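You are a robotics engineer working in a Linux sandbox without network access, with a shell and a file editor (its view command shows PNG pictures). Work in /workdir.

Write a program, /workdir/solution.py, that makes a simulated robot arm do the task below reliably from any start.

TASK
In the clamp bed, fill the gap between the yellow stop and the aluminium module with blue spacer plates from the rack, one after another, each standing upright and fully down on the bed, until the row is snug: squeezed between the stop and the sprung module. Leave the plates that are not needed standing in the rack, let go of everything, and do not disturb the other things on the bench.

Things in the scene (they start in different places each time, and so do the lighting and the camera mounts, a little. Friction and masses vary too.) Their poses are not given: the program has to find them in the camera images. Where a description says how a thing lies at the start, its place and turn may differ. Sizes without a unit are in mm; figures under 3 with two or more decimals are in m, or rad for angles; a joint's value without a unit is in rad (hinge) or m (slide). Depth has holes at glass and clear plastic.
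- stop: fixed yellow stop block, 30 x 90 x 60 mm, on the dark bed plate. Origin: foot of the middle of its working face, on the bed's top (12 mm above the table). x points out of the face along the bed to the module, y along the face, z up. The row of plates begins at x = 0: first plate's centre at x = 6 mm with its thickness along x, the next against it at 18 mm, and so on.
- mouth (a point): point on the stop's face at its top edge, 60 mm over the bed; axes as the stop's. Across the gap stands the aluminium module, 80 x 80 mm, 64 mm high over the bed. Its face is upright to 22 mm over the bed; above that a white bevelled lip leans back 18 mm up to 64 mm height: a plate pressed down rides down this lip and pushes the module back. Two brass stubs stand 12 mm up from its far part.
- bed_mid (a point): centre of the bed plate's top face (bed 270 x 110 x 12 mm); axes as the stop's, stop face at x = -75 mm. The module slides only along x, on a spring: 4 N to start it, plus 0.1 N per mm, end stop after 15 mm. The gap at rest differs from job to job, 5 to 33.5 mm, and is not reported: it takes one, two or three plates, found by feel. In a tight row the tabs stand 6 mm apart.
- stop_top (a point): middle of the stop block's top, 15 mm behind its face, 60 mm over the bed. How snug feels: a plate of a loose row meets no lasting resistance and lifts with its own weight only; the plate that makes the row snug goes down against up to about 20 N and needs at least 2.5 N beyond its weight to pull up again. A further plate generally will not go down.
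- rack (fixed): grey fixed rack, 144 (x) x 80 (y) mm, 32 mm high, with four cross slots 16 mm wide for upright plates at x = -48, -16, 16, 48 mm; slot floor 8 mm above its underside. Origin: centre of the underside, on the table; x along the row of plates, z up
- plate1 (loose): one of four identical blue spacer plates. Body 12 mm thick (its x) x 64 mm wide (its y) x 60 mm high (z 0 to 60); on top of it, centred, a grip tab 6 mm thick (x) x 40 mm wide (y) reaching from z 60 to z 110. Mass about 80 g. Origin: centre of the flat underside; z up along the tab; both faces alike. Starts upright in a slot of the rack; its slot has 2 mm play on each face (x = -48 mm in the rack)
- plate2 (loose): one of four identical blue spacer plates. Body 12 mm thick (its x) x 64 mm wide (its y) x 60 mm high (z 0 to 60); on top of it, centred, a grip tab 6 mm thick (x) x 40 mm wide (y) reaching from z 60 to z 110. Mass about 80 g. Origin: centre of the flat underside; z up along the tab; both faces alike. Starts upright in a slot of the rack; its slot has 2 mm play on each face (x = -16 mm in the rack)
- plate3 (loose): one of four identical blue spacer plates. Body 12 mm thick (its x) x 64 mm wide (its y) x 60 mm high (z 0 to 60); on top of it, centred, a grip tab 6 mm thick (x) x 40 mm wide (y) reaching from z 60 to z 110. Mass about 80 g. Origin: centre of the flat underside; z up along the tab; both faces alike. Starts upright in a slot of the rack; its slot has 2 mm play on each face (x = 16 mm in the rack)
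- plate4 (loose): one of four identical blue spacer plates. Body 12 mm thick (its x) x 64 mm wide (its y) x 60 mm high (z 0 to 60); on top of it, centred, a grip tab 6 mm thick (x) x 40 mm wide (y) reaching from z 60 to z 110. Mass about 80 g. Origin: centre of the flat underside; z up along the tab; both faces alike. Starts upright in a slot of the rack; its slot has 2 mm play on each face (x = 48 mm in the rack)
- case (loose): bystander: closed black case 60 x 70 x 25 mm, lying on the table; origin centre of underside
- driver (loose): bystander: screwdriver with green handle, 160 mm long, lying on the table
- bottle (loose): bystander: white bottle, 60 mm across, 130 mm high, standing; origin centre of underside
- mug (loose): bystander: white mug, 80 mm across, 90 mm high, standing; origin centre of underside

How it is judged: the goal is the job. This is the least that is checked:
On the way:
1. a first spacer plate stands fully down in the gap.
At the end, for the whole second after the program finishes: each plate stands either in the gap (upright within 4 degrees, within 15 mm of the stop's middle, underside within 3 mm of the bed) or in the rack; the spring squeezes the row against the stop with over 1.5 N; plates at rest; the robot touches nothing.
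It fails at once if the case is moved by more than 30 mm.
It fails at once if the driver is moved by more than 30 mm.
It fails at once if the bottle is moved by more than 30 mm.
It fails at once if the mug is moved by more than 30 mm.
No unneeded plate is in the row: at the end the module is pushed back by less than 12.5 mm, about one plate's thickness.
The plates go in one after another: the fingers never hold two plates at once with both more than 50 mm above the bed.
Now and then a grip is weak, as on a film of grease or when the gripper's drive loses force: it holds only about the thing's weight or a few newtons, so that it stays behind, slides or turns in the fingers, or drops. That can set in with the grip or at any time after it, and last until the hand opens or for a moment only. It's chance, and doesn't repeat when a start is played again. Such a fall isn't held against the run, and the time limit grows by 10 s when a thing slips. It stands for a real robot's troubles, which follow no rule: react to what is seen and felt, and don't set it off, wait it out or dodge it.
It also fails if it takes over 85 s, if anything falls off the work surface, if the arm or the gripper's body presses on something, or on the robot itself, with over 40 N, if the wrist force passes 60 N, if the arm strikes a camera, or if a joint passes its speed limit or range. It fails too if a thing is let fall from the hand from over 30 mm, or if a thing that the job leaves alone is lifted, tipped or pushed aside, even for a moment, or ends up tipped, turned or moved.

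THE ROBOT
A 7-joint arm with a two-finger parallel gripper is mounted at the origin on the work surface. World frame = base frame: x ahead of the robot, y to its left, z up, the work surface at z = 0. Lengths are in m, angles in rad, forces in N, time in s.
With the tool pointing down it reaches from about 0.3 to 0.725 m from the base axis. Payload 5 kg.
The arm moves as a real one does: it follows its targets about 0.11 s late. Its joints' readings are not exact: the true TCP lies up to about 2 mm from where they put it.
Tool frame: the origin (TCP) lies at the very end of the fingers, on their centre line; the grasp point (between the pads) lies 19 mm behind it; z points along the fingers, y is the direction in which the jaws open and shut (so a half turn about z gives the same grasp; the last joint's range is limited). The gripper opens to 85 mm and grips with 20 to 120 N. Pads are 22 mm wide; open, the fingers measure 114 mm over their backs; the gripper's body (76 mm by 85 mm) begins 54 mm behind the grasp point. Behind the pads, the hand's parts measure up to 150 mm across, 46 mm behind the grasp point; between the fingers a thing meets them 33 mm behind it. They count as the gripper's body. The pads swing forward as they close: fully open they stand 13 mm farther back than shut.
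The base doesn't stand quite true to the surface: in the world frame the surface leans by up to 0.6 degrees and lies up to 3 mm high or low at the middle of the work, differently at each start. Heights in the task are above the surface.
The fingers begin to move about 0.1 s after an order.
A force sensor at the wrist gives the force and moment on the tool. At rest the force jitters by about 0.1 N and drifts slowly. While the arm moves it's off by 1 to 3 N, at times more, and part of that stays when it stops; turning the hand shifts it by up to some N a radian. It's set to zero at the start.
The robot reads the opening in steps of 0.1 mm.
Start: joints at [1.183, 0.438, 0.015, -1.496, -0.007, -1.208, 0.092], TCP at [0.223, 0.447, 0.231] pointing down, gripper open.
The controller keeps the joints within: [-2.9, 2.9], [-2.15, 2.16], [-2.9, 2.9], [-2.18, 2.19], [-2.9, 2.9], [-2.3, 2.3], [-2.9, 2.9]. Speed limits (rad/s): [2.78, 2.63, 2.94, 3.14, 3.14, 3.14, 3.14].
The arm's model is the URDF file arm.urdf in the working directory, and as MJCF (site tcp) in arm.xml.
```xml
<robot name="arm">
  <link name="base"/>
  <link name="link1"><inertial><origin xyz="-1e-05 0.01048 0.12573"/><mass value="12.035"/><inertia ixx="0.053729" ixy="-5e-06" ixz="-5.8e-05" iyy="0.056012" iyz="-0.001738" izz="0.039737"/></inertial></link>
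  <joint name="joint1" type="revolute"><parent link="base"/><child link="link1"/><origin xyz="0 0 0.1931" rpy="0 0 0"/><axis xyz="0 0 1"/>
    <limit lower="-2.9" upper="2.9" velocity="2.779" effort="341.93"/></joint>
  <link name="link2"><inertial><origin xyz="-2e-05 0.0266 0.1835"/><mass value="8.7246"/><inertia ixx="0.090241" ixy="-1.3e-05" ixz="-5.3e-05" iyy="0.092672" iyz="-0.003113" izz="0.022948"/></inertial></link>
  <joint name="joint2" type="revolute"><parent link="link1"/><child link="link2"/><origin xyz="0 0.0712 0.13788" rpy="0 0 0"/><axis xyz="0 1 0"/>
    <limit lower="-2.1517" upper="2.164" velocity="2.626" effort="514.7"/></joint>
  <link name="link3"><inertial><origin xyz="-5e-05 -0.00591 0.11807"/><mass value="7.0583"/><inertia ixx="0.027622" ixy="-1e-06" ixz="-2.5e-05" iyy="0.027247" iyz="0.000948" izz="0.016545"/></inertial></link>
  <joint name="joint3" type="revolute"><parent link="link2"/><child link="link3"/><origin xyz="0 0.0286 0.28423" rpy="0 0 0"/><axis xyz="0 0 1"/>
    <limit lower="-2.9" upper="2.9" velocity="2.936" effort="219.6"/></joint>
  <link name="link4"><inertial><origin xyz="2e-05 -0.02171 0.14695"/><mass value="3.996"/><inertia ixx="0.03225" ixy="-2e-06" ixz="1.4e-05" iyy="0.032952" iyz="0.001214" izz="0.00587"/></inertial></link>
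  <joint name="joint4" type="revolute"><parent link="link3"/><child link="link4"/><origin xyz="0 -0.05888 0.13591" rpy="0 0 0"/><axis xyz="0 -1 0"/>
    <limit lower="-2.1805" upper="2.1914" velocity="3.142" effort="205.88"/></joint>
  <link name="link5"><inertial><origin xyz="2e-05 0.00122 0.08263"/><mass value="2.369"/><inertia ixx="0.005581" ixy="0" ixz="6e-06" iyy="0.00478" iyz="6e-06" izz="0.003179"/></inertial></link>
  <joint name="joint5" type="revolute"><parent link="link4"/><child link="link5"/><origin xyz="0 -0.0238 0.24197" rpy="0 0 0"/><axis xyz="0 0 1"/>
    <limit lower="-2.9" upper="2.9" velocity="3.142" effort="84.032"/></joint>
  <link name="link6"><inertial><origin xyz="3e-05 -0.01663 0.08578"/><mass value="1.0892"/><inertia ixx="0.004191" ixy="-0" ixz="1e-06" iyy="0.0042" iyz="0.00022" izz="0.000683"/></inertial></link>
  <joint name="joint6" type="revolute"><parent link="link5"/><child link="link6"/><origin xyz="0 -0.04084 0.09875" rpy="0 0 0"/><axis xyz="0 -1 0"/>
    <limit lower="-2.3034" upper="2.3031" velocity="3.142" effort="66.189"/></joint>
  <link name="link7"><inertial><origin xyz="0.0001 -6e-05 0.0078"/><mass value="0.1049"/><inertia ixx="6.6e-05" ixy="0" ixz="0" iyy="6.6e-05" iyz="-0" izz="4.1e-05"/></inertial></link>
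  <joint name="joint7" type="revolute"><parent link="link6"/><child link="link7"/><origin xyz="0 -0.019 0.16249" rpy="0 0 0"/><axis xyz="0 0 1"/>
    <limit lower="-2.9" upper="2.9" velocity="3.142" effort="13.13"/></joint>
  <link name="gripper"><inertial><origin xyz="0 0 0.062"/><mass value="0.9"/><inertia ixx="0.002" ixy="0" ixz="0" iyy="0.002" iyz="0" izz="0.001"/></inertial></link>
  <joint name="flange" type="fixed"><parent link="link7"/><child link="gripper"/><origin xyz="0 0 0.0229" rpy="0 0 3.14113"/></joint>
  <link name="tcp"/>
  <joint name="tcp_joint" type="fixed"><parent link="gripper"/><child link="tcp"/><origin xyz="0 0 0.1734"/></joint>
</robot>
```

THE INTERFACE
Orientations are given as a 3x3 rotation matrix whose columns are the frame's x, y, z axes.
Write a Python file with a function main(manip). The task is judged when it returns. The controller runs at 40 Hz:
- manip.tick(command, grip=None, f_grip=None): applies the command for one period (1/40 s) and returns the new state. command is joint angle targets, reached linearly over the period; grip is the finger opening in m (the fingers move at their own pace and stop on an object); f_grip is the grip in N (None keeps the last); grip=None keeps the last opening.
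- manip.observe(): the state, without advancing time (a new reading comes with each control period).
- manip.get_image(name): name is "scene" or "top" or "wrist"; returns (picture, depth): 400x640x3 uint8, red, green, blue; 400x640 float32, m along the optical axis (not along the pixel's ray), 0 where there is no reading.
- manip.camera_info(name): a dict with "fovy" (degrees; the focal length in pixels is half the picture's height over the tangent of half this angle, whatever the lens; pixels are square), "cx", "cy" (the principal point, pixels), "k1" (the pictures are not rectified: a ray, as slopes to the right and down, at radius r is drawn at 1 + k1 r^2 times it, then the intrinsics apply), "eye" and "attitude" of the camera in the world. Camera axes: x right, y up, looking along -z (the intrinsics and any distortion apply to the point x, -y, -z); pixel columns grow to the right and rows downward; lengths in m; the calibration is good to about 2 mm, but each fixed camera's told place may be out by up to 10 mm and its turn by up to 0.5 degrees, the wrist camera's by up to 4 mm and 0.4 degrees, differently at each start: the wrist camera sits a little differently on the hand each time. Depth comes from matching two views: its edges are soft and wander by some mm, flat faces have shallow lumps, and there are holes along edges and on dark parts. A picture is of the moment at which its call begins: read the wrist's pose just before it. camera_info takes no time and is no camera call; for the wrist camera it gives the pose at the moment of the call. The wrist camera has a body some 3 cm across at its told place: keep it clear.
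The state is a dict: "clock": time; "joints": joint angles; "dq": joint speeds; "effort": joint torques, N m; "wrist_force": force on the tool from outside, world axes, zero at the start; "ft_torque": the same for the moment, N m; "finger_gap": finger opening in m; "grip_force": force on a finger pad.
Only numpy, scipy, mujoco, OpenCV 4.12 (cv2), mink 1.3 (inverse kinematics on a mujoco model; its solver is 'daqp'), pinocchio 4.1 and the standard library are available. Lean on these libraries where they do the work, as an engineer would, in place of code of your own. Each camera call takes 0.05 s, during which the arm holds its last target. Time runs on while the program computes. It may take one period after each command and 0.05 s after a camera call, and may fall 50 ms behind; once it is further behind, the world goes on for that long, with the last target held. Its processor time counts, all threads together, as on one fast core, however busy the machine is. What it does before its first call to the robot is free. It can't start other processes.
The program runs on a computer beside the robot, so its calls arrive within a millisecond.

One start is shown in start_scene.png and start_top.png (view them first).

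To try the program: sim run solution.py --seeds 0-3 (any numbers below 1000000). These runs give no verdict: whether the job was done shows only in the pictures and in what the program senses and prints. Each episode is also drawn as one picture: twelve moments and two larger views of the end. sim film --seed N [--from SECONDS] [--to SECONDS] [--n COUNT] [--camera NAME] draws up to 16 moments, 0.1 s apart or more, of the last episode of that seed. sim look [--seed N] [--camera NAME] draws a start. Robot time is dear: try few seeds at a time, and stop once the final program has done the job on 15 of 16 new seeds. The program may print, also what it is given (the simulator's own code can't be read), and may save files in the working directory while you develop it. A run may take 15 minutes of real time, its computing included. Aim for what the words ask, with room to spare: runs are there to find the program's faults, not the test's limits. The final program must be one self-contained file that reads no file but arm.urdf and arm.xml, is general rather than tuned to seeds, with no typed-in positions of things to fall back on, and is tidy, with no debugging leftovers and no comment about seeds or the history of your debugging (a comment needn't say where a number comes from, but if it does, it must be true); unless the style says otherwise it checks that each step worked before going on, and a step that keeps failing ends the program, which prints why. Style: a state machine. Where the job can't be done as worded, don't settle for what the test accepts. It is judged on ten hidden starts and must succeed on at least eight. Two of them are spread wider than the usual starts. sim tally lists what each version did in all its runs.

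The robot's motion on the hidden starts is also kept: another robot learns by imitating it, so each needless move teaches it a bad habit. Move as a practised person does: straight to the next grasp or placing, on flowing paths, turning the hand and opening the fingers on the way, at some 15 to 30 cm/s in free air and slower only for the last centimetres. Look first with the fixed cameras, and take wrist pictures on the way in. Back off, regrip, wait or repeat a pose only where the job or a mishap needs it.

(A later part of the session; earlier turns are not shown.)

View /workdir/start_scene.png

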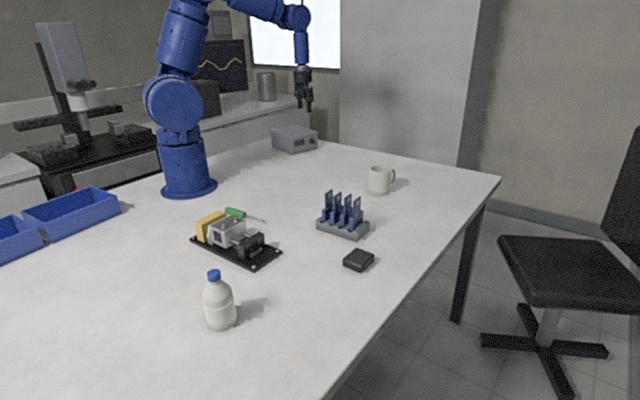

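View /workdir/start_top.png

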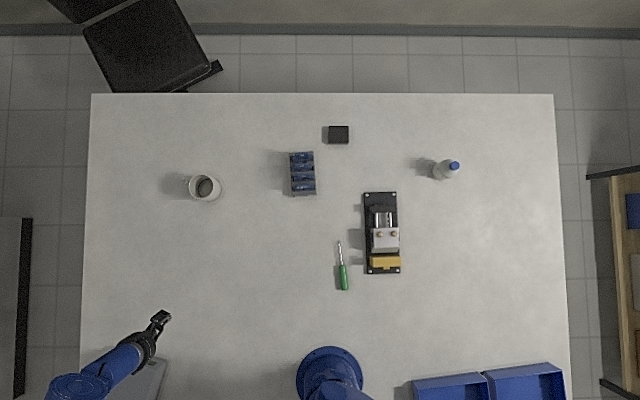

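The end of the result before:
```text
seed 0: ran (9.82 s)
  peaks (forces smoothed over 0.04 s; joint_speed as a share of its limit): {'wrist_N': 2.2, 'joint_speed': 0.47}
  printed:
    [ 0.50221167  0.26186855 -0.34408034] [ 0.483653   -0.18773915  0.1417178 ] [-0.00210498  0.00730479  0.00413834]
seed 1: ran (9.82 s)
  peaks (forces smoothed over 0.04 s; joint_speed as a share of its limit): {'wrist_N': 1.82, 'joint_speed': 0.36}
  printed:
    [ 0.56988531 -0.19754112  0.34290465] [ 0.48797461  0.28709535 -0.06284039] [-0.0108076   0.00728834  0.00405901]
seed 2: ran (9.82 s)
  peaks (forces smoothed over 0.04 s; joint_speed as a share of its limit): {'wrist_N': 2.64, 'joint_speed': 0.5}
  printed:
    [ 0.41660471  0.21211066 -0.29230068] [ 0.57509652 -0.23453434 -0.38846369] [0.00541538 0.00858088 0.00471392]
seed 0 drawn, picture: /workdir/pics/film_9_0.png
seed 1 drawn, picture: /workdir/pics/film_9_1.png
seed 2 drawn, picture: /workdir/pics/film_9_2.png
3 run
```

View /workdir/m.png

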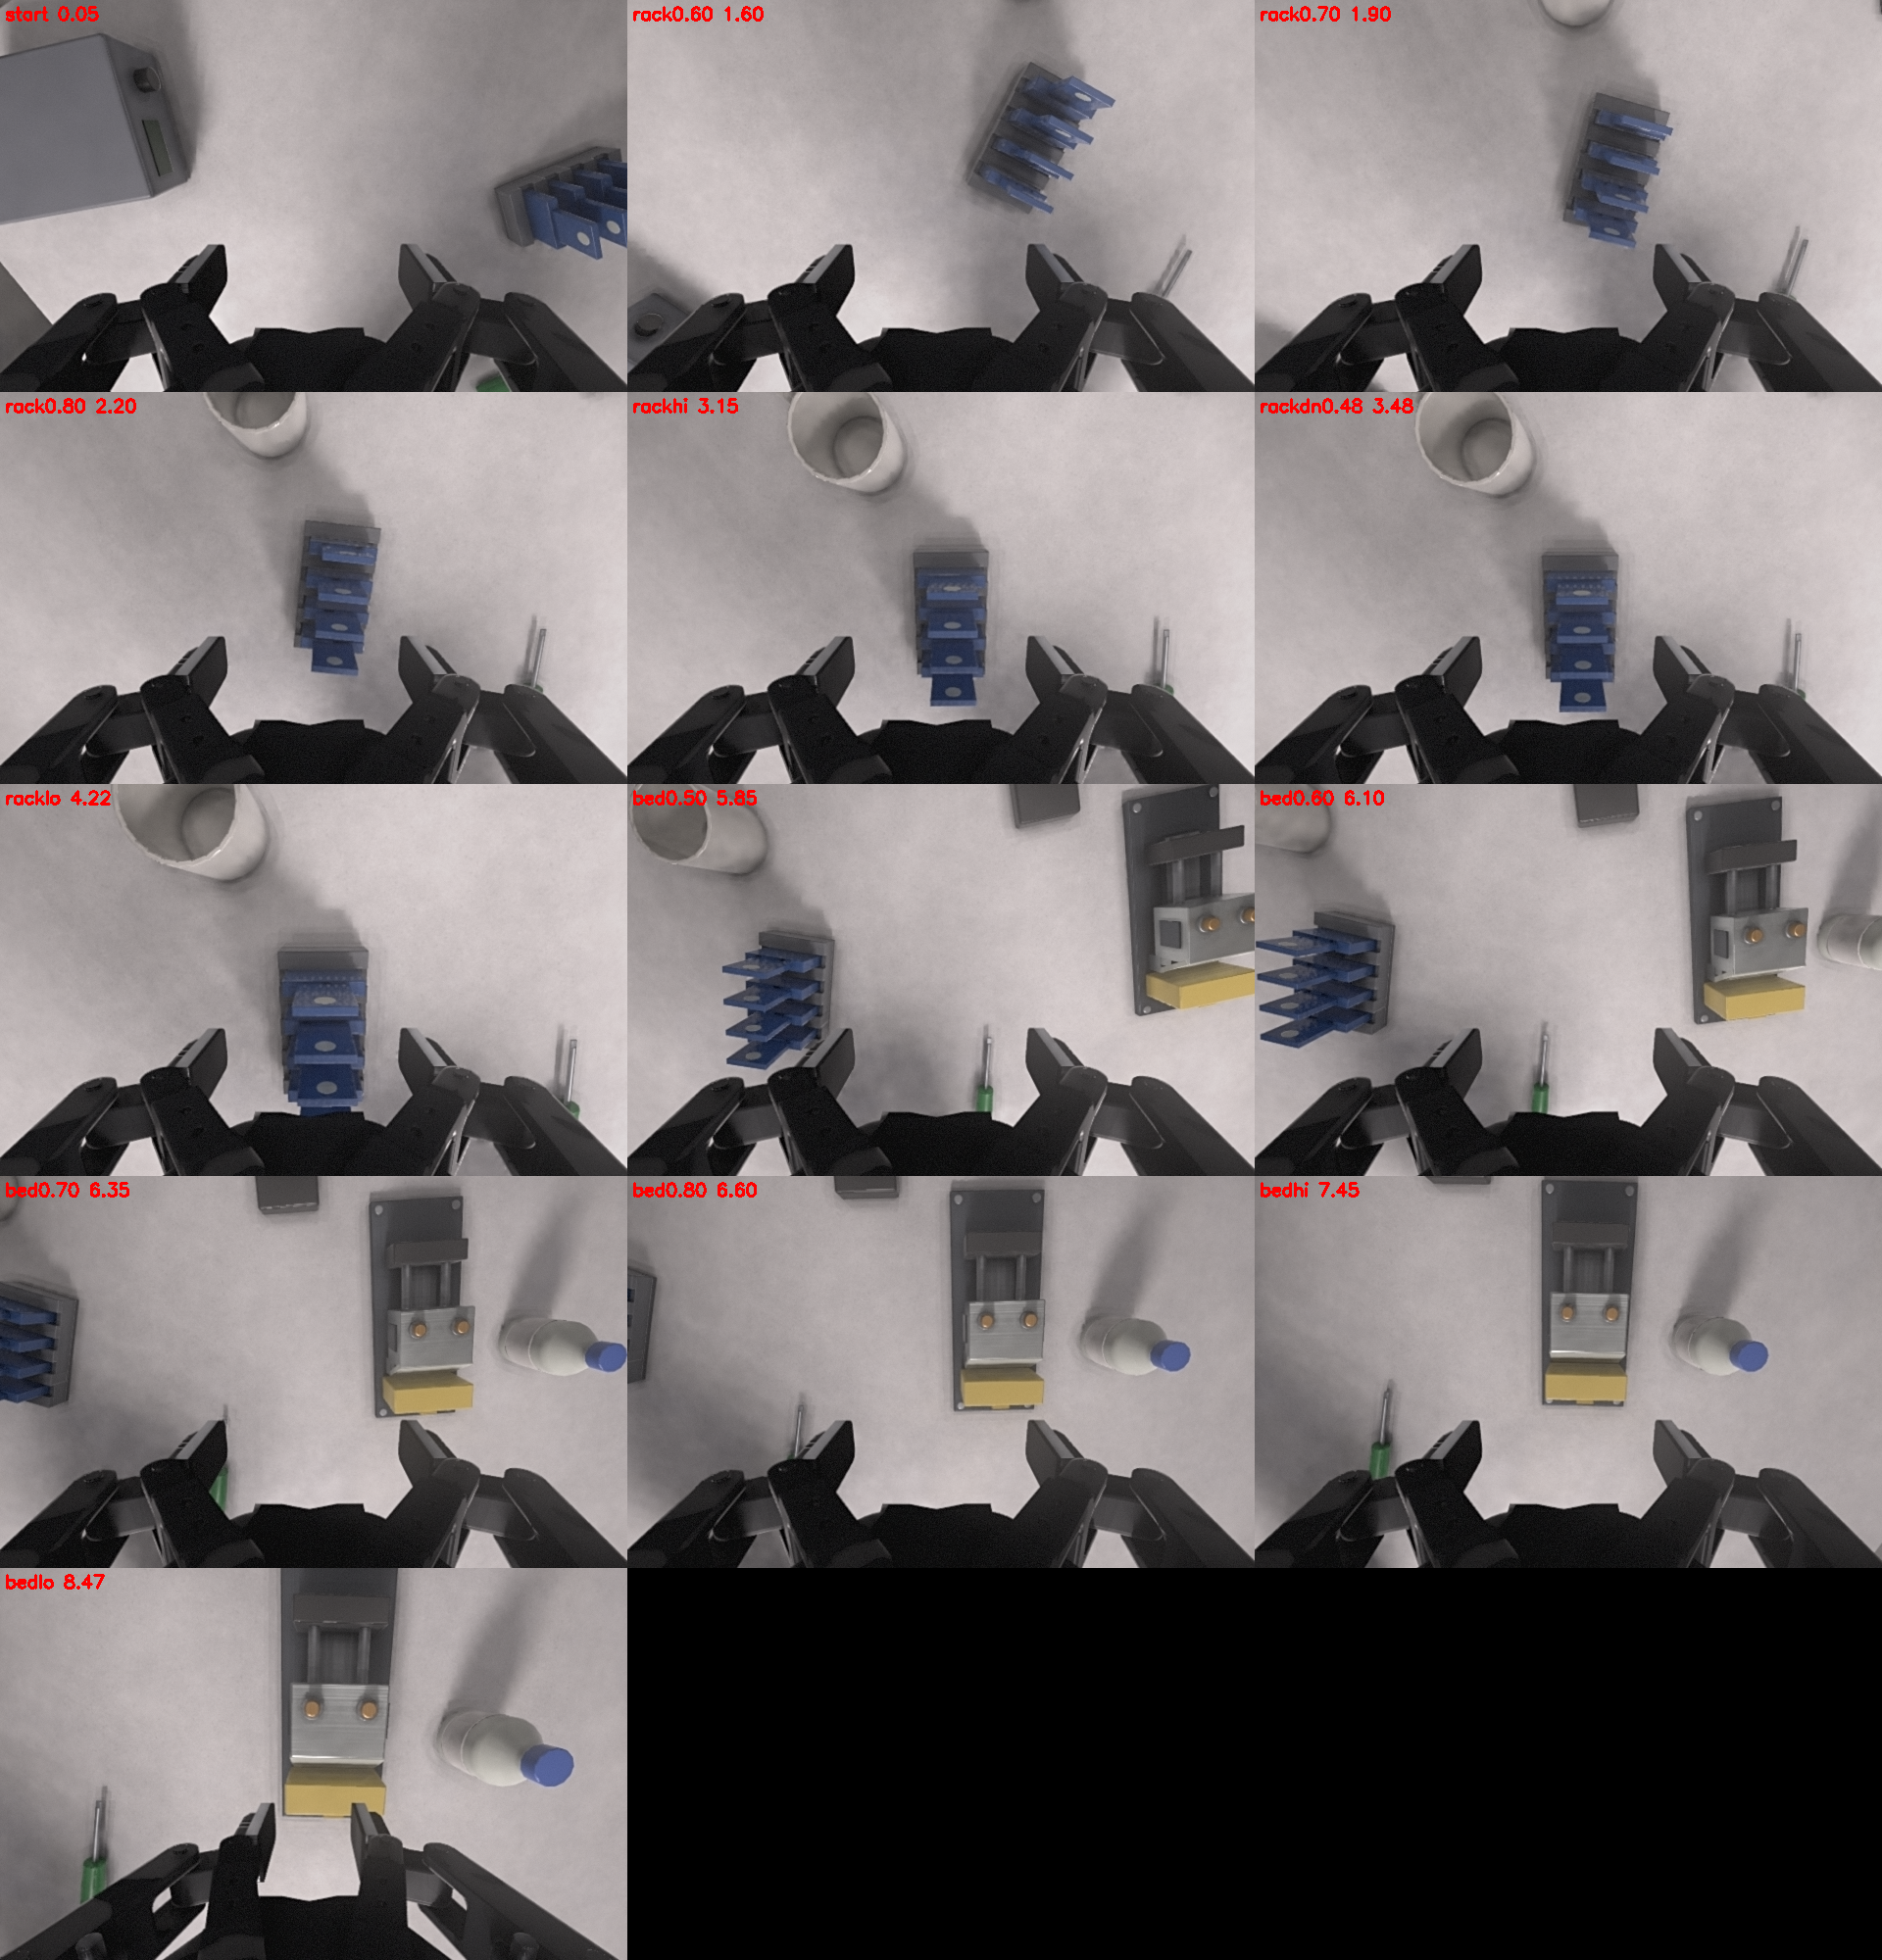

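```bash
cd /workdir; cat > a1.py <<'E'
import pickle,sys,glob
exec(open('core.py').read())
D=pickle.load(open('data/p1_4894124.pk','rb'))
def prof(P,c,f,x0,name,yl=.018):
    L=(P-[f[0],f[1],0])@rot([f[2],0,0]); k=(abs(L[...,1])<yl)&(L[...,0]>x0)&(L[...,0]<x0+.16)&(L[...,2]<.125)&(L[...,2]>-.005)
    im=np.full((520,640,3),255,'u1')
    for g in range(0,640,40): im[:,g]=230
    for g in range(20,520,40): im[g]=230
    for p,col in zip(L[k],c[k]): cv2.circle(im,(int((p[0]-x0)*4000),int(500-p[2]*4000)),1,tuple(int(v*.8) for v in col[::-1]),-1)
    cv2.putText(im,name,(5,15),0,.5,(0,0,255)); return im
I=[]
for tag,s,fk,i,c,z in D['pics']:
    if tag in('rack0.80','rackhi','racklo'): I.append(prof(cloud(i,z),c,D['rack'],-.08,tag,.012))
    if tag in('bed0.70','bedhi','bedlo'): I.append(prof(cloud(i,z),c,D['stop'],-.05,tag))
cv2.imwrite('m.png',np.vstack([np.hstack(I[:3]),np.hstack(I[3:])]))
np.set_printoptions(precision=4,suppress=True,linewidth=150)
for s,pose,(p,R) in D['log'][::8]: print(round(s['clock'],2),(p-pose[:3])*1000,s['wrist_force'].round(2),s['ft_torque'].round(3),s['finger_gap'])
E
python a1.py
```

View /workdir/m.png

```text
0.12 [-0.0047  0.0057  0.0027] [ 0.03  0.13 -0.02] [-0.004 -0.013  0.003] 0.085432
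0.33 [-2.0155  1.0392  0.2631] [-0.    0.04 -0.01] [-0.002 -0.008 -0.003] 0.085432
0.53 [-7.8934  4.1058  1.5398] [-0.68  1.36  0.59] [ 0.012  0.025 -0.002] 0.085432
0.72 [-12.3091   8.0293   4.2255] [-0.63  0.26 -2.21] [0.011 0.02  0.004] 0.085432
0.93 [-17.4221  10.6534   5.2895] [-1.45  0.56 -1.22] [0.017 0.017 0.005] 0.085432
1.12 [-23.42     8.7694   2.8483] [-1.4  -0.05 -0.74] [0.001 0.029 0.001] 0.085432
1.32 [-25.2751  10.7044   3.7066] [0.43 0.22 0.96] [0.008 0.004 0.003] 0.085432
1.52 [-22.7725  12.6425   3.6972] [-0.21  0.16  0.64] [-0.005  0.012  0.014] 0.085432
1.77 [-17.838    8.4379   1.9887] [-2.42  0.56 -0.48] [-0.006  0.062  0.005] 0.085432
2.02 [-10.5248   5.7781   1.4443] [-0.32 -0.09 -0.82] [-0.02  -0.036  0.007] 0.085432
2.27 [-5.3839  3.4617  1.0265] [1.48 0.34 1.05] [-0.021 -0.057  0.002] 0.085432
2.48 [-5.741   2.7714  0.5087] [-0.8   0.14 -0.58] [ 0.008  0.009 -0.003] 0.085432
2.67 [-0.9417  0.6104 -0.1385] [-0.31 -0.02  0.35] [-0.011  0.     0.004] 0.085432
2.88 [-0.3018  0.0469 -0.2514] [-0.89  0.52 -0.25] [0.006 0.014 0.003] 0.085432
3.08 [-0.1901  0.1077 -0.1146] [-0.97  0.35 -0.13] [0.003 0.008 0.005] 0.085432
3.33 [-0.1294  0.1482  3.5513] [-0.91  0.45 -0.11] [0.006 0.015 0.002] 0.085432
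3.58 [ 0.3832  0.4135 12.8466] [-1.47  0.03 -1.35] [-0.018  0.019 -0.001] 0.085432
3.77 [-0.375  -0.973   5.6506] [-0.24  0.85 -0.92] [ 0.002 -0.     0.007] 0.085432
3.98 [-0.6986 -1.1065 -1.7725] [-0.97  0.3  -0.29] [-0.003  0.007 -0.003] 0.085432
4.17 [-0.4007 -0.9258 -1.7668] [-0.74  0.29  0.12] [ 0.002 -0.001  0.002] 0.085432
4.42 [ -0.3548  -0.9043 -12.0882] [-0.92 -0.07 -0.24] [-0.014  0.014  0.005] 0.085432
4.62 [ -2.607   -2.1543 -35.8682] [ 1.63 -0.11 -0.61] [ 0.006  0.006 -0.002] 0.085432
4.83 [ 1.9003  0.8158 -8.8564] [-0.46  0.76  1.06] [ 0.008  0.006 -0.001] 0.085432
5.03 [ 0.0376  2.6271 -0.4278] [-0.93  0.05  0.  ] [0.016 0.02  0.001] 0.085432
5.22 [-1.7261 13.5445 -1.3166] [-0.14  2.31  0.15] [ 0.062 -0.017  0.006] 0.085432
5.42 [-4.7408 26.3421 -1.2445] [-0.97  0.29 -1.55] [0.045 0.005 0.007] 0.085432
5.62 [-5.9431 39.2609 -0.4892] [-1.81  1.85  0.1 ] [ 0.046  0.004 -0.003] 0.085432
5.83 [-6.516  46.1694  0.3512] [-1.74  1.27 -0.55] [0.023 0.002 0.008] 0.085432
6.08 [-7.4538 44.0899  0.862 ] [ 0.12 -0.68  1.41] [0.063 0.022 0.003] 0.085432
6.33 [-4.9534 36.0058  4.3522] [-1.98  0.38 -1.6 ] [0.049 0.021 0.002] 0.085432
6.58 [-4.7267 22.3304  3.3194] [-1.94  1.06  0.75] [0.026 0.024 0.004] 0.085432
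6.83 [-3.7561  7.6799  3.15  ] [-1.05  0.4  -1.49] [-0.001  0.031  0.011] 0.085432
7.03 [-0.6581 -0.1442  1.7953] [-0.18 -0.53  0.21] [-0.029 -0.01  -0.005] 0.085432
7.22 [-0.7608 -0.3564 -0.0404] [-0.65 -0.24 -0.19] [ 0.012  0.005 -0.001] 0.085432
7.42 [-0.2569 -0.5218  0.4966] [-0.8  -0.23  0.12] [ 0.011 -0.002  0.   ] 0.085432
7.67 [-0.2381 -0.4683 10.1495] [-0.4  -0.7   0.43] [ 0.006 -0.001 -0.002] 0.076582
7.88 [ 1.1286 -0.821  21.8601] [-0.66  0.72 -0.01] [ 0.005  0.016 -0.01 ] 0.04779
8.07 [-1.4307 -0.1675  3.1907] [-1.66  1.03 -0.4 ] [ 0.01  -0.001  0.01 ] 0.040001999999999996
8.28 [ 0.0561 -0.5435 -0.6433] [-0.76  0.26  0.05] [-0.002 -0.007  0.007] 0.040001999999999996
8.47 [-0.0828 -0.1802 -1.217 ] [-0.49  0.16 -0.28] [ 0.003  0.006 -0.004] 0.040001999999999996
```

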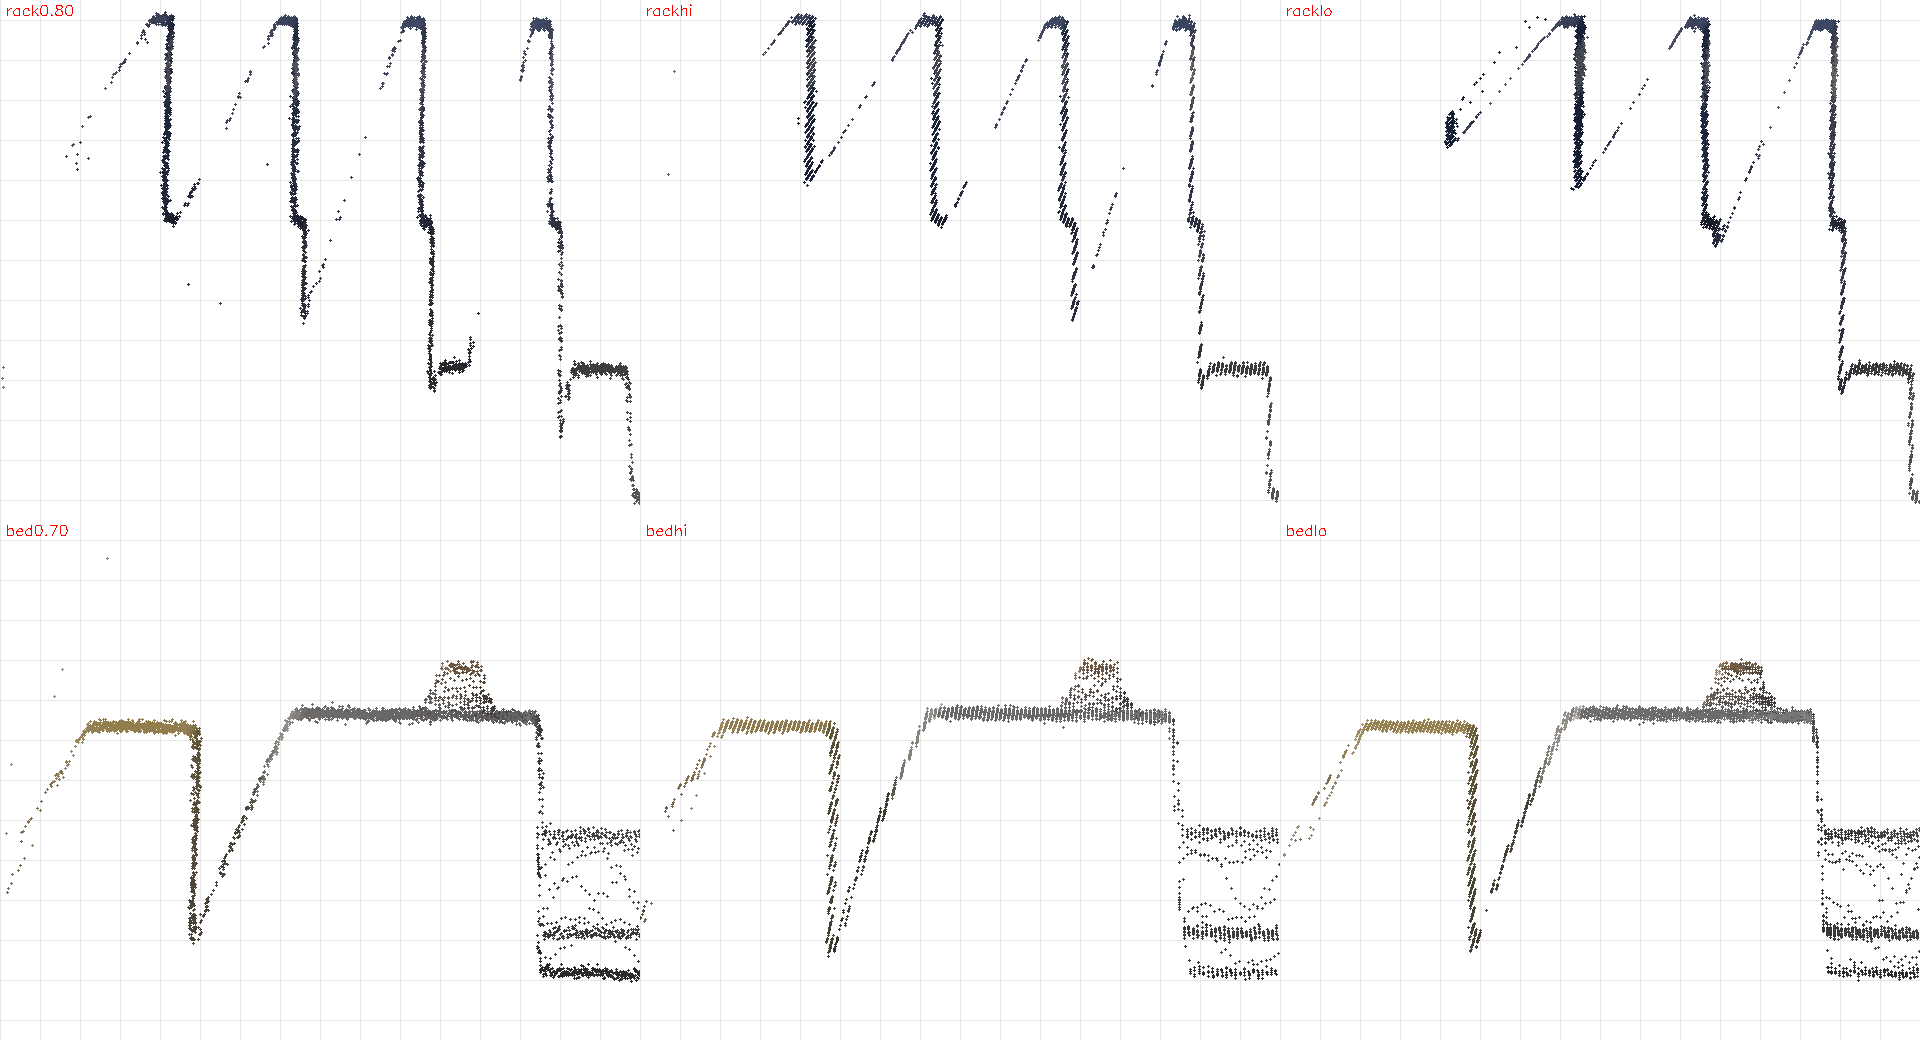

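```bash
cd /workdir; cat > a2.py <<'E'
import pickle,sys,glob,os
exec(open('core.py').read())
m=mujoco.MjModel.from_xml_path('arm.xml');d=mujoco.MjData(m)
def plot(a,b,name):
    im=np.full((480,480,3),255,'u1')
    for g in range(0,480,40): im[:,g]=220; im[g]=220
    for x,y in zip(a,b): 
        if 0<=x<480 and 0<=y<480: im[int(y),int(x)]=0
    cv2.putText(im,name,(5,15),0,.5,(0,0,255)); return im
rows=[]
for f in sorted(glob.glob('data/p0*'),key=os.path.getmtime)[:3]:
    D=pickle.load(open(f,'rb'));d.qpos[:]=D['s']['joints'];mujoco.mj_kinematics(m,d)
    p=d.site_xpos[0];R=d.site_xmat[0].reshape(3,3); i,c,z=D['wrist']
    L=((cloud(i,z)-p)@R)[(z>0)&(z<.2)]*1000
    k=(L[:,2]>-50)&(abs(L[:,1])>30)&(abs(L[:,1])<65); L=L[k]
    r=L[L[:,1]>0]
    rows.append(np.hstack([plot(240+8*L[:,0],400+8*L[:,2],'x(0 at 240) z(0 at 400) 5mm grid'),plot(8*(abs(L[:,1])-20),400+8*L[:,2],'|y|-20,z'),plot(8*(abs(L[L[:,2]>-35,1])-20),240-8*L[L[:,2]>-35,0],'|y|-20,x')]))
cv2.imwrite('m.png',np.vstack(rows))
E
python a2.py
```

View /workdir/m.png

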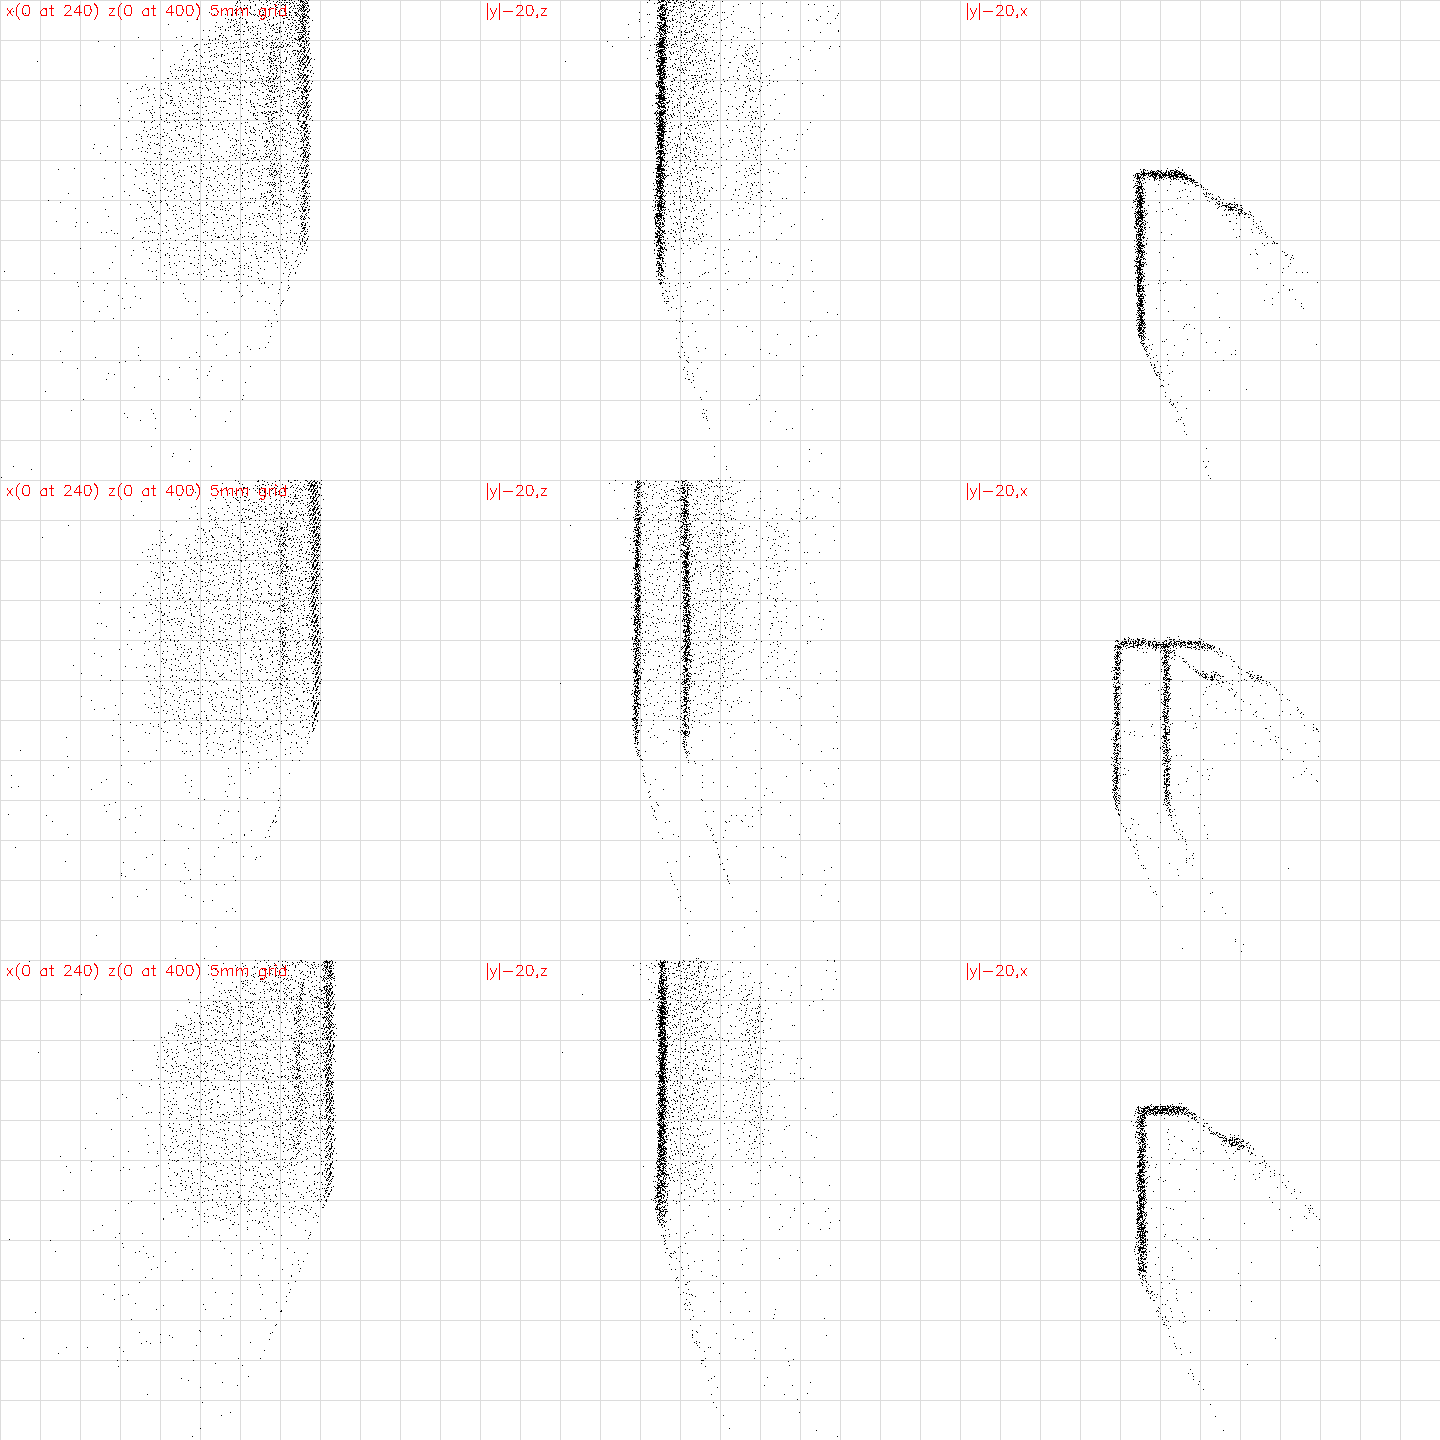

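```bash
cd /workdir; cat > part1.py <<'E'
"""Fill the gap of the clamp bed with spacer plates until the row is snug.

A plate is gripped across the width of its tab, with the pads set a little towards the
module so that they miss the neighbouring tab. The top camera finds the stop and the rack;
wrist pictures taken on the way in refine them and show how the plate sits in the hand.
Poses are 4x4 matrices in the world frame; lengths are in m, forces in N.
"""
from collections import deque

import cv2
import mink
import mujoco
import numpy as np
from scipy.optimize import least_squares
from scipy.spatial import cKDTree
from scipy.spatial.transform import Rotation

cv2.setNumThreads(1)
inv = np.linalg.inv

# The things. A box is (centre, half sizes) in the thing's own frame.
PLATE = [((0, 0, 0.030), (0.006, 0.032, 0.030)), ((0, 0, 0.085), (0.003, 0.020, 0.025))]
STOP = [((-0.015, 0, 0.030), (0.015, 0.045, 0.030))]
THICKNESS = 0.012
PLATE_HEIGHT = 0.110
TAB_WIDTH = 0.040
BED_TOP = 0.012
STOP_HEIGHT = 0.060
MODULE_HEIGHT = 0.064
MODULE_TOP_MIDDLE = 0.049     # from the module's upright face
SLOTS = (-0.048, -0.016, 0.016, 0.048)
SLOT_FLOOR = 0.008
PAD_HALF_WIDTH = 0.011

DT = 1 / 40
DOWN = np.diag([1.0, -1.0, -1.0, 1.0])


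class Failure(Exception):
    """The job cannot go on."""


class Dropped(Exception):
    """The tab has left the fingers."""


class Bumped(Exception):
    """The hand has met something in what should have been free air."""


# ---------------------------------------------------------------- geometry

def shift(x=0.0, y=0.0, z=0.0):
    pose = np.eye(4)
    pose[:3, 3] = x, y, z
    return pose


def turn(x=0.0, y=0.0, z=0.0):
    pose = np.eye(4)
    pose[:3, :3] = Rotation.from_rotvec([x, y, z]).as_matrix()
    return pose


def frame(origin, x_axis, z_axis):
    """The pose with this z axis whose x axis comes nearest to x_axis."""
    z = np.asarray(z_axis) / np.linalg.norm(z_axis)
    y = np.cross(z, x_axis)
    y /= np.linalg.norm(y)
    pose = shift(*origin)
    pose[:3, :3] = np.column_stack([np.cross(y, z), y, z])
    return pose


def local(pose, points):
    return (points - pose[:3, 3]) @ pose[:3, :3]


def world(pose, points):
    return points @ pose[:3, :3].T + pose[:3, 3]


def at_height(pose, z):
    return shift(z=z - pose[2, 3]) @ pose


def facing(plate, direction):
    """Of a plate's two equivalent frames, the one whose x axis is on the side of direction."""
    return plate if plate[:3, 0] @ direction >= 0 else plate @ turn(z=np.pi)


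def box_distance(points, centres, halves):
    """Distance of each point from the nearest of some axis-aligned boxes; 0 inside one."""
    outside = np.maximum(np.abs(points[:, None] - centres) - halves, 0)
    return np.sqrt(np.einsum("nbk,nbk->nb", outside, outside).min(axis=1))


def distance_to(boxes, pose, points):
    centres, halves = np.array(boxes).transpose(1, 0, 2)
    return box_distance(local(pose, points), centres, halves)


def thinned(points, count):
    return points[np.linspace(0, len(points) - 1, min(count, len(points))).astype(int)]


def fit_boxes(boxes, guess, points, eye, free=range(6), scales=(0.003, 0.001)):
    """Fit the faces of boxes that look towards eye to points.

    free lists what may change: shifts (0-2) along and turns (3-5) about the guess's axes.
    Returns the pose and the share of the points that lie on it.
    """
    free = list(free)
    eye = local(guess, eye)
    faces = []
    for centre, half in np.array(boxes):
        for normal in np.vstack([np.eye(3), -np.eye(3)]):
            middle = centre + normal * half
            if normal @ (eye - middle) > 0:
                faces.append((middle, half * (normal == 0)))
    centres, halves = np.array(faces).transpose(1, 0, 2)
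    points = local(guess, thinned(points, 400))
    pivot = points.mean(axis=0)

    def change(values):
        twist = np.zeros(6)
        twist[free] = values
        return shift(*(pivot + twist[:3])) @ turn(*twist[3:] / 0.03) @ shift(*-pivot)

    def residuals(values):
        return np.r_[box_distance(local(change(values), points), centres, halves), 0.1 * values]

    values = np.zeros(len(free))
    for scale in scales:
        result = least_squares(residuals, values, loss="cauchy", f_scale=scale, x_scale=0.005,
                               ftol=3e-3, gtol=None, max_nfev=8)
        values = result.x
    return guess @ change(values), np.mean(result.fun[:len(points)] < 0.002)


# ---------------------------------------------------------------- vision

class View:
    """One picture as a coloured point cloud in the world frame."""

    rays = {}

    def __init__(self, manip, name, correction=np.zeros(3)):
        self.info = manip.camera_info(name)
        picture, self.depth = manip.get_image(name)
        self.pose = shift(*(self.info["eye"] + correction))
        self.pose[:3, :3] = self.info["attitude"]
        self.eye = self.pose[:3, 3]
        self.focal = self.depth.shape[0] / 2 / np.tan(np.radians(self.info["fovy"]) / 2)
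        if name not in self.rays:
            self.rays[name] = self.undistorted_rays()
        self.name = name
        window = np.ones((3, 3), np.uint8)
        relief = cv2.morphologyEx(self.depth, cv2.MORPH_GRADIENT, window)
        self.valid = (self.depth > 0) & (relief < 0.06 * self.depth)
        hue, saturation, _ = cv2.split(cv2.cvtColor(cv2.blur(picture, (3, 3)), cv2.COLOR_RGB2HSV))
        self.blue = (hue > 98) & (hue < 126) & (saturation > 85)
        self.yellow = (hue > 10) & (hue < 36) & (saturation > 85)

    def undistorted_rays(self):
        rows, columns = np.indices(self.depth.shape, dtype=np.float32)
        drawn = np.dstack([columns - self.info["cx"], self.info["cy"] - rows]) / self.focal
        slopes = drawn
        for _ in range(3):
            slopes = drawn / (1 + self.info["k1"] * (slopes ** 2).sum(axis=2, keepdims=True))
        return np.dstack([slopes, -np.ones_like(rows)]).reshape(-1, 3)

    def points(self, mask=True, every=1):
        chosen = np.flatnonzero(self.valid & mask)[::every]
        return world(self.pose, self.rays[self.name][chosen] * self.depth.ravel()[chosen, None])

    def sees_through(self, points):
        """The share of the points behind which the camera sees something else."""
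        points = local(self.pose, points)
        slopes = points[:, :2] / -points[:, 2:]
        drawn = self.focal * slopes * (1 + self.info["k1"] * (slopes ** 2).sum(axis=1, keepdims=True))
        rows = np.rint(self.info["cy"] - drawn[:, 1]).astype(int).clip(0, self.depth.shape[0] - 1)
        columns = np.rint(self.info["cx"] + drawn[:, 0]).astype(int).clip(0, self.depth.shape[1] - 1)
        return np.mean(self.depth[rows, columns] > 0.004 - points[:, 2])


def on_bench(points):
    """The points over the part of the bench that the arm can work on."""
    radius = np.hypot(points[:, 0], points[:, 1])
    return points[(radius > 0.2) & (radius < 0.9) & (points[:, 0] > 0.1) & (np.abs(points[:, 2]) < 0.17)]


def find_table(view):
    """A frame in the table's surface, with z along its normal."""
    points = on_bench(view.points(every=53))
    design = np.column_stack([points[:, :2], np.ones(len(points))])
    plane = np.zeros(3)
    for band in (0.03, 0.01, 0.004, 0.003):
        near = np.abs(design @ plane - points[:, 2]) < band
        plane = np.linalg.lstsq(design[near], points[near, 2], rcond=None)[0]
    return frame((0, 0, plane[2]), (1, 0, 0), (-plane[0], -plane[1], 1))


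def densest(points, radius, least):
    """The largest group of points within radius of a common middle, or None if under least."""
    if len(points) < least:
        return None
    seeds = thinned(points, 150)
    middle = seeds[cKDTree(points).query_ball_point(seeds, radius, return_length=True).argmax()]
    for _ in range(3):
        group = points[np.linalg.norm(points - middle, axis=1) < radius]
        middle = group.mean(axis=0)
    return group if len(group) >= least else None


def principal_axes(points):
    """Rows: the directions of least to greatest spread."""
    return np.linalg.eigh(np.cov(points.T))[1].T


def spot_stop(view, table):
    """The stop's rough pose from above: a yellow top, with the module's top in front of it."""
    yellow = local(table, on_bench(view.points(view.yellow)))
    top = densest(yellow[np.abs(yellow[:, 2] - BED_TOP - STOP_HEIGHT) < 0.007], 0.055, 60)
    if top is None:
        return None
    middle = top.mean(axis=0)
    ahead = np.r_[principal_axes(top[:, :2])[0], 0]
    rest = local(table, on_bench(view.points(~view.yellow)))
    rest = rest[np.abs(rest[:, 2] - BED_TOP - MODULE_HEIGHT) < 0.005]
    x, y, _ = local(frame(middle, ahead, (0, 0, 1)), rest).T
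    if np.sign(x[(np.abs(y) < 0.04) & (np.abs(x) > 0.03) & (np.abs(x) < 0.11)]).sum() < 0:
        ahead = -ahead
    return table @ frame((*middle[:2], BED_TOP), ahead, (0, 0, 1)) @ shift(x=0.015)


def spot_rack(view, table):
    """The rack's rough pose from above, by the plates in it."""
    blue = local(table, on_bench(view.points(view.blue)))
    blue = blue[(blue[:, 2] > 0.04) & (blue[:, 2] < 0.125) & (np.hypot(*blue[:, :2].T) > 0.3) & (blue[:, 0] > 0.2)]
    group = densest(blue, 0.085, 60)
    if group is None:
        return None
    middle = group[:, :2].mean(axis=0)
    candidates = [frame((*middle, 0), (np.cos(a), np.sin(a), 0), (0, 0, 1))
                  for a in np.radians(np.arange(-90, 90, 1.5))]
    pitch = SLOTS[1] - SLOTS[0]
    rack = max(candidates, key=lambda c: abs(np.exp(2j * np.pi * local(c, group)[:, 0] / pitch).sum()))
    low, high = np.percentile(local(rack, group)[:, :2], [3, 97], axis=0)
    return table @ rack @ shift(*(low + high) / 2)


def mount_error(view, tool, opening):
    """What to add to the wrist camera's told place, in the tool frame, to see the open pads true."""
    points = local(tool, view.points(view.depth < 0.18))
    x, y, z = points.T
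    pads = (z > -0.045) & (z < -0.022) & (np.abs(np.abs(y) - opening / 2) < 0.012)
    inner = pads & (np.abs(x) < 0.005) & (np.abs(np.abs(y) - opening / 2) < 0.006)
    if min(np.sum(inner & (y > 0)), np.sum(inner & (y < 0))) < 30:
        raise Failure("the wrist camera does not see the pads")
    middle = (np.median(y[inner & (y > 0)]) + np.median(y[inner & (y < 0)])) / 2
    side = pads & (np.abs(np.abs(y - middle) - opening / 2 - 0.003) < 0.002) & (x > 0.004)
    return np.array([PAD_HALF_WIDTH - np.median(x[side]), -middle, 0])


def refine_rack(view, rough, table):
    """The pose of the full rack from a wrist picture, or None."""
    rough = seated(rough, table, 0)
    points = view.points(view.blue)
    points = points[distance_to([((0, 0, 0.07), (0.08, 0.06, 0.055))], rough, points) == 0]
    tops = local(rough, points)
    tops = tops[tops[:, 2] > SLOT_FLOOR + PLATE_HEIGHT - 0.005]
    if len(tops) < 100:
        return None
    offsets = np.arange(-0.026, 0.026, 0.001)
    misses = np.abs(thinned(tops, 200)[:, 0, None, None] - offsets[:, None] - np.array(SLOTS)).min(axis=2)
    guess = rough @ shift(offsets[misses.clip(0, 0.008).sum(axis=0).argmin()], np.median(tops[:, 1]))
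    boxes = [(np.add(centre, (x, 0, SLOT_FLOOR)), half) for x in SLOTS for centre, half in PLATE]
    rack, share = fit_boxes(boxes, guess, points, view.eye, free=(0, 1, 2, 5))
    return rack if share > 0.6 else None


def refine_stop(view, rough, table):
    """The stop's pose from a wrist picture, or None."""
    rough = seated(rough, table, BED_TOP)
    points = view.points(view.yellow)
    points = points[(distance_to(STOP, rough, points) < 0.03) & (local(rough, points)[:, 2] > 0.035)]
    if len(points) < 300:
        return None
    guess = rough @ shift(x=np.percentile(local(rough, points)[:, 0], 95))
    stop, share = fit_boxes(STOP, guess, points, view.eye, free=(0, 1, 2, 5))
    return stop if share > 0.75 else None


def seated(pose, table, height):
    """The pose made level with the table and put at height over it."""
    pose = inv(table) @ pose
    return table @ frame((*pose[:2, 3], height), pose[:3, 0], (0, 0, 1))


def measure_gap(view, stop):
    """The distance from the stop's face to the module's, or None if the module's top is hidden."""
    x, y, z = local(stop, view.points(~view.blue & ~view.yellow, every=3)).T
    x = x[(np.abs(z - MODULE_HEIGHT) < 0.0018) & (np.abs(y) < 0.035) & (x > 0.012) & (x < 0.135)]
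    if len(x) < 200:
        return None
    near, far = np.percentile(x, [1, 99])
    return (near + far) / 2 - MODULE_TOP_MIDDLE if abs(far - near - 0.060) < 0.004 else None
E
cat > t1.py <<'E'
import pickle,glob,time,os
exec(open('part1.py').read())
np.set_printoptions(precision=2,suppress=True,linewidth=170)
class M:
    def __init__(s,i,c,z): s.i,s.c,s.z=i,c,z
    def camera_info(s,n): return s.i
    def get_image(s,n): return s.c,s.z
def pp(T): return None if T is None else np.r_[T[:3,3]*1000,Rotation.from_matrix(T[:3,:3]).as_euler('ZYX',degrees=True)]
if __name__=='__main__':
  for f in sorted(glob.glob('data/p1*'),key=os.path.getmtime):
    D=pickle.load(open(f,'rb')); t=time.process_time(); v=View(M(*D['top']),'top'); tb=find_table(v); st=spot_stop(v,tb); rk=spot_rack(v,tb)
    print(f,pp(tb),pp(st),pp(rk),time.process_time()-t)
    for tag,s,(p,R),i,c,z in D['pics']:
        T=shift(*p);T[:3,:3]=R; t=time.process_time()
        if tag=='start': e=mount_error(View(M(i,c,z),'wrist'),T,s['finger_gap']); print('mount',e*1000); continue
        v=View(M(i,c,z),'wrist',R@e); tb=find_table(v)
        if 'rack' in tag: r=refine_rack(v,rk,tb); g=None
        else: r=refine_stop(v,st,tb); g=r is not None and measure_gap(v,r)
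        print(tag.ljust(12),pp(r),g and round(g*1000,2),'tableh',r is not None and round(local(tb,r[:3,3])[2]*1000,2),'ms',round((time.process_time()-t)*1000))
E
OMP_NUM_THREADS=1 OPENBLAS_NUM_THREADS=1 python t1.py
```

```text
data/p1_5019094.pk [0.   0.   4.   0.   0.11 0.43] [502.06 262.07  16.98 -19.34   0.25   0.37] [ 488.58 -188.27    1.63   12.      0.02    0.44] 0.2159373309999999
mount [ 2.1  -1.09  0.  ]
rack0.60     None None tableh False ms 10
rack0.70     [ 478.58 -184.3     2.9    15.25    0.34    0.66] None tableh -0.13 ms 79
rack0.80     [ 480.27 -192.65    3.17    9.69    0.34    0.69] None tableh -0.22 ms 62
rackhi       [ 480.14 -192.62    3.6     9.58    0.32    0.73] None tableh -0.23 ms 56
rackdn0.48   [ 480.23 -192.91    3.62    9.59    0.31    0.73] None tableh -0.19 ms 67
racklo       [ 480.58 -193.2     3.34    9.39    0.31    0.74] None tableh -0.26 ms 64
bed0.50      [492.3  261.82  19.63 -18.89   0.54   0.46] 32.01 tableh 11.81 ms 50
bed0.60      [493.25 262.25  18.99 -18.98   0.49   0.44] 31.11 tableh 11.73 ms 37
bed0.70      [492.96 262.18  18.66 -19.06   0.44   0.42] 31.28 tableh 11.9 ms 38
bed0.80      [494.13 263.61  18.25 -19.11   0.41   0.42] 30.95 tableh 11.75 ms 36
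bedhi        [494.56 264.86  18.18 -18.8    0.37   0.42] 31.2 tableh 11.87 ms 36
bedlo        [494.96 264.29  17.88 -18.95   0.37   0.42] 30.96 tableh 11.84 ms 37
data/p1_4894124.pk [0.   0.   4.07 0.   0.63 0.4 ] [ 569.08 -197.1     8.42   20.91    0.45    0.6 ] [491.88 287.22   0.62  -7.5    0.68   0.31] 0.0903459609999997
mount [1.52 3.09 0.  ]
rack0.60     None None tableh False ms 7
rack0.70     [494.87 278.15   1.5   -2.94   0.82  -0.18] None tableh 0.11 ms 64
rack0.80     [494.77 277.9    1.65  -2.82   0.82  -0.14] None tableh 0.12 ms 70
rackhi       [494.81 277.07   1.65  -3.19   0.8   -0.12] None tableh 0.01 ms 50
rackdn0.48   [494.81 277.5    1.54  -3.4    0.83  -0.13] None tableh -0.14 ms 56
racklo       [495.08 277.71   1.69  -3.2    0.83  -0.13] None tableh 0.08 ms 57
bed0.50      [ 576.11 -215.11   12.96   18.68    0.83    0.24] 6.31 tableh 11.98 ms 45
bed0.60      [ 575.52 -215.12   12.69   18.22    0.84    0.26] 6.04 tableh 11.76 ms 49
bed0.70      [ 575.17 -215.21   12.83   17.54    0.84    0.28] 5.33 tableh 11.87 ms 46
bed0.80      [ 573.93 -213.74   12.94   17.95    0.85    0.32] 5.59 tableh 11.94 ms 46
bedhi        [ 573.83 -213.49   13.22   18.09    0.84    0.33] 5.18 tableh 12.17 ms 47
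bedlo        [ 573.9  -211.89   13.02   18.31    0.84    0.34] 5.06 tableh 12.03 ms 41
data/p1_4920085.pk [ 0.    0.    4.83 -0.   -0.3   0.5 ] [416.03 210.72  20.82 -16.4   -0.14   0.56] [ 576.65 -234.38    5.75  -21.     -0.1     0.57] 0.07616104000000012
mount [ 2.81 -0.16  0.  ]
rack0.60     None None tableh False ms 10
rack0.70     None None tableh False ms 9
rack0.80     [ 551.04 -239.93   -2.46  -17.35    0.3     0.2 ] None tableh -0.17 ms 64
rackhi       [ 551.13 -239.61   -2.53  -17.79    0.33    0.22] None tableh -0.24 ms 51
rackdn0.48   [ 551.02 -239.89   -2.4   -17.72    0.34    0.22] None tableh -0.13 ms 51
racklo       [ 582.06 -248.86   -2.73  -17.88    0.32    0.22] None tableh -0.13 ms 59
bed0.50      None False tableh False ms 10
bed0.60      [404.36 213.06  12.33 -15.48   0.28   0.12] None tableh 11.89 ms 40
bed0.70      [405.4  211.81  12.23 -17.14   0.25   0.07] 23.96 tableh 11.76 ms 38
bed0.80      [405.57 213.77  12.42 -16.58   0.23   0.05] 23.21 tableh 11.84 ms 34
bedhi        [405.22 213.85  12.74 -16.66   0.21   0.04] 23.66 tableh 12.04 ms 34
bedlo        [405.83 213.73  12.44 -16.36   0.2    0.04] 22.99 tableh 11.94 ms 34
```

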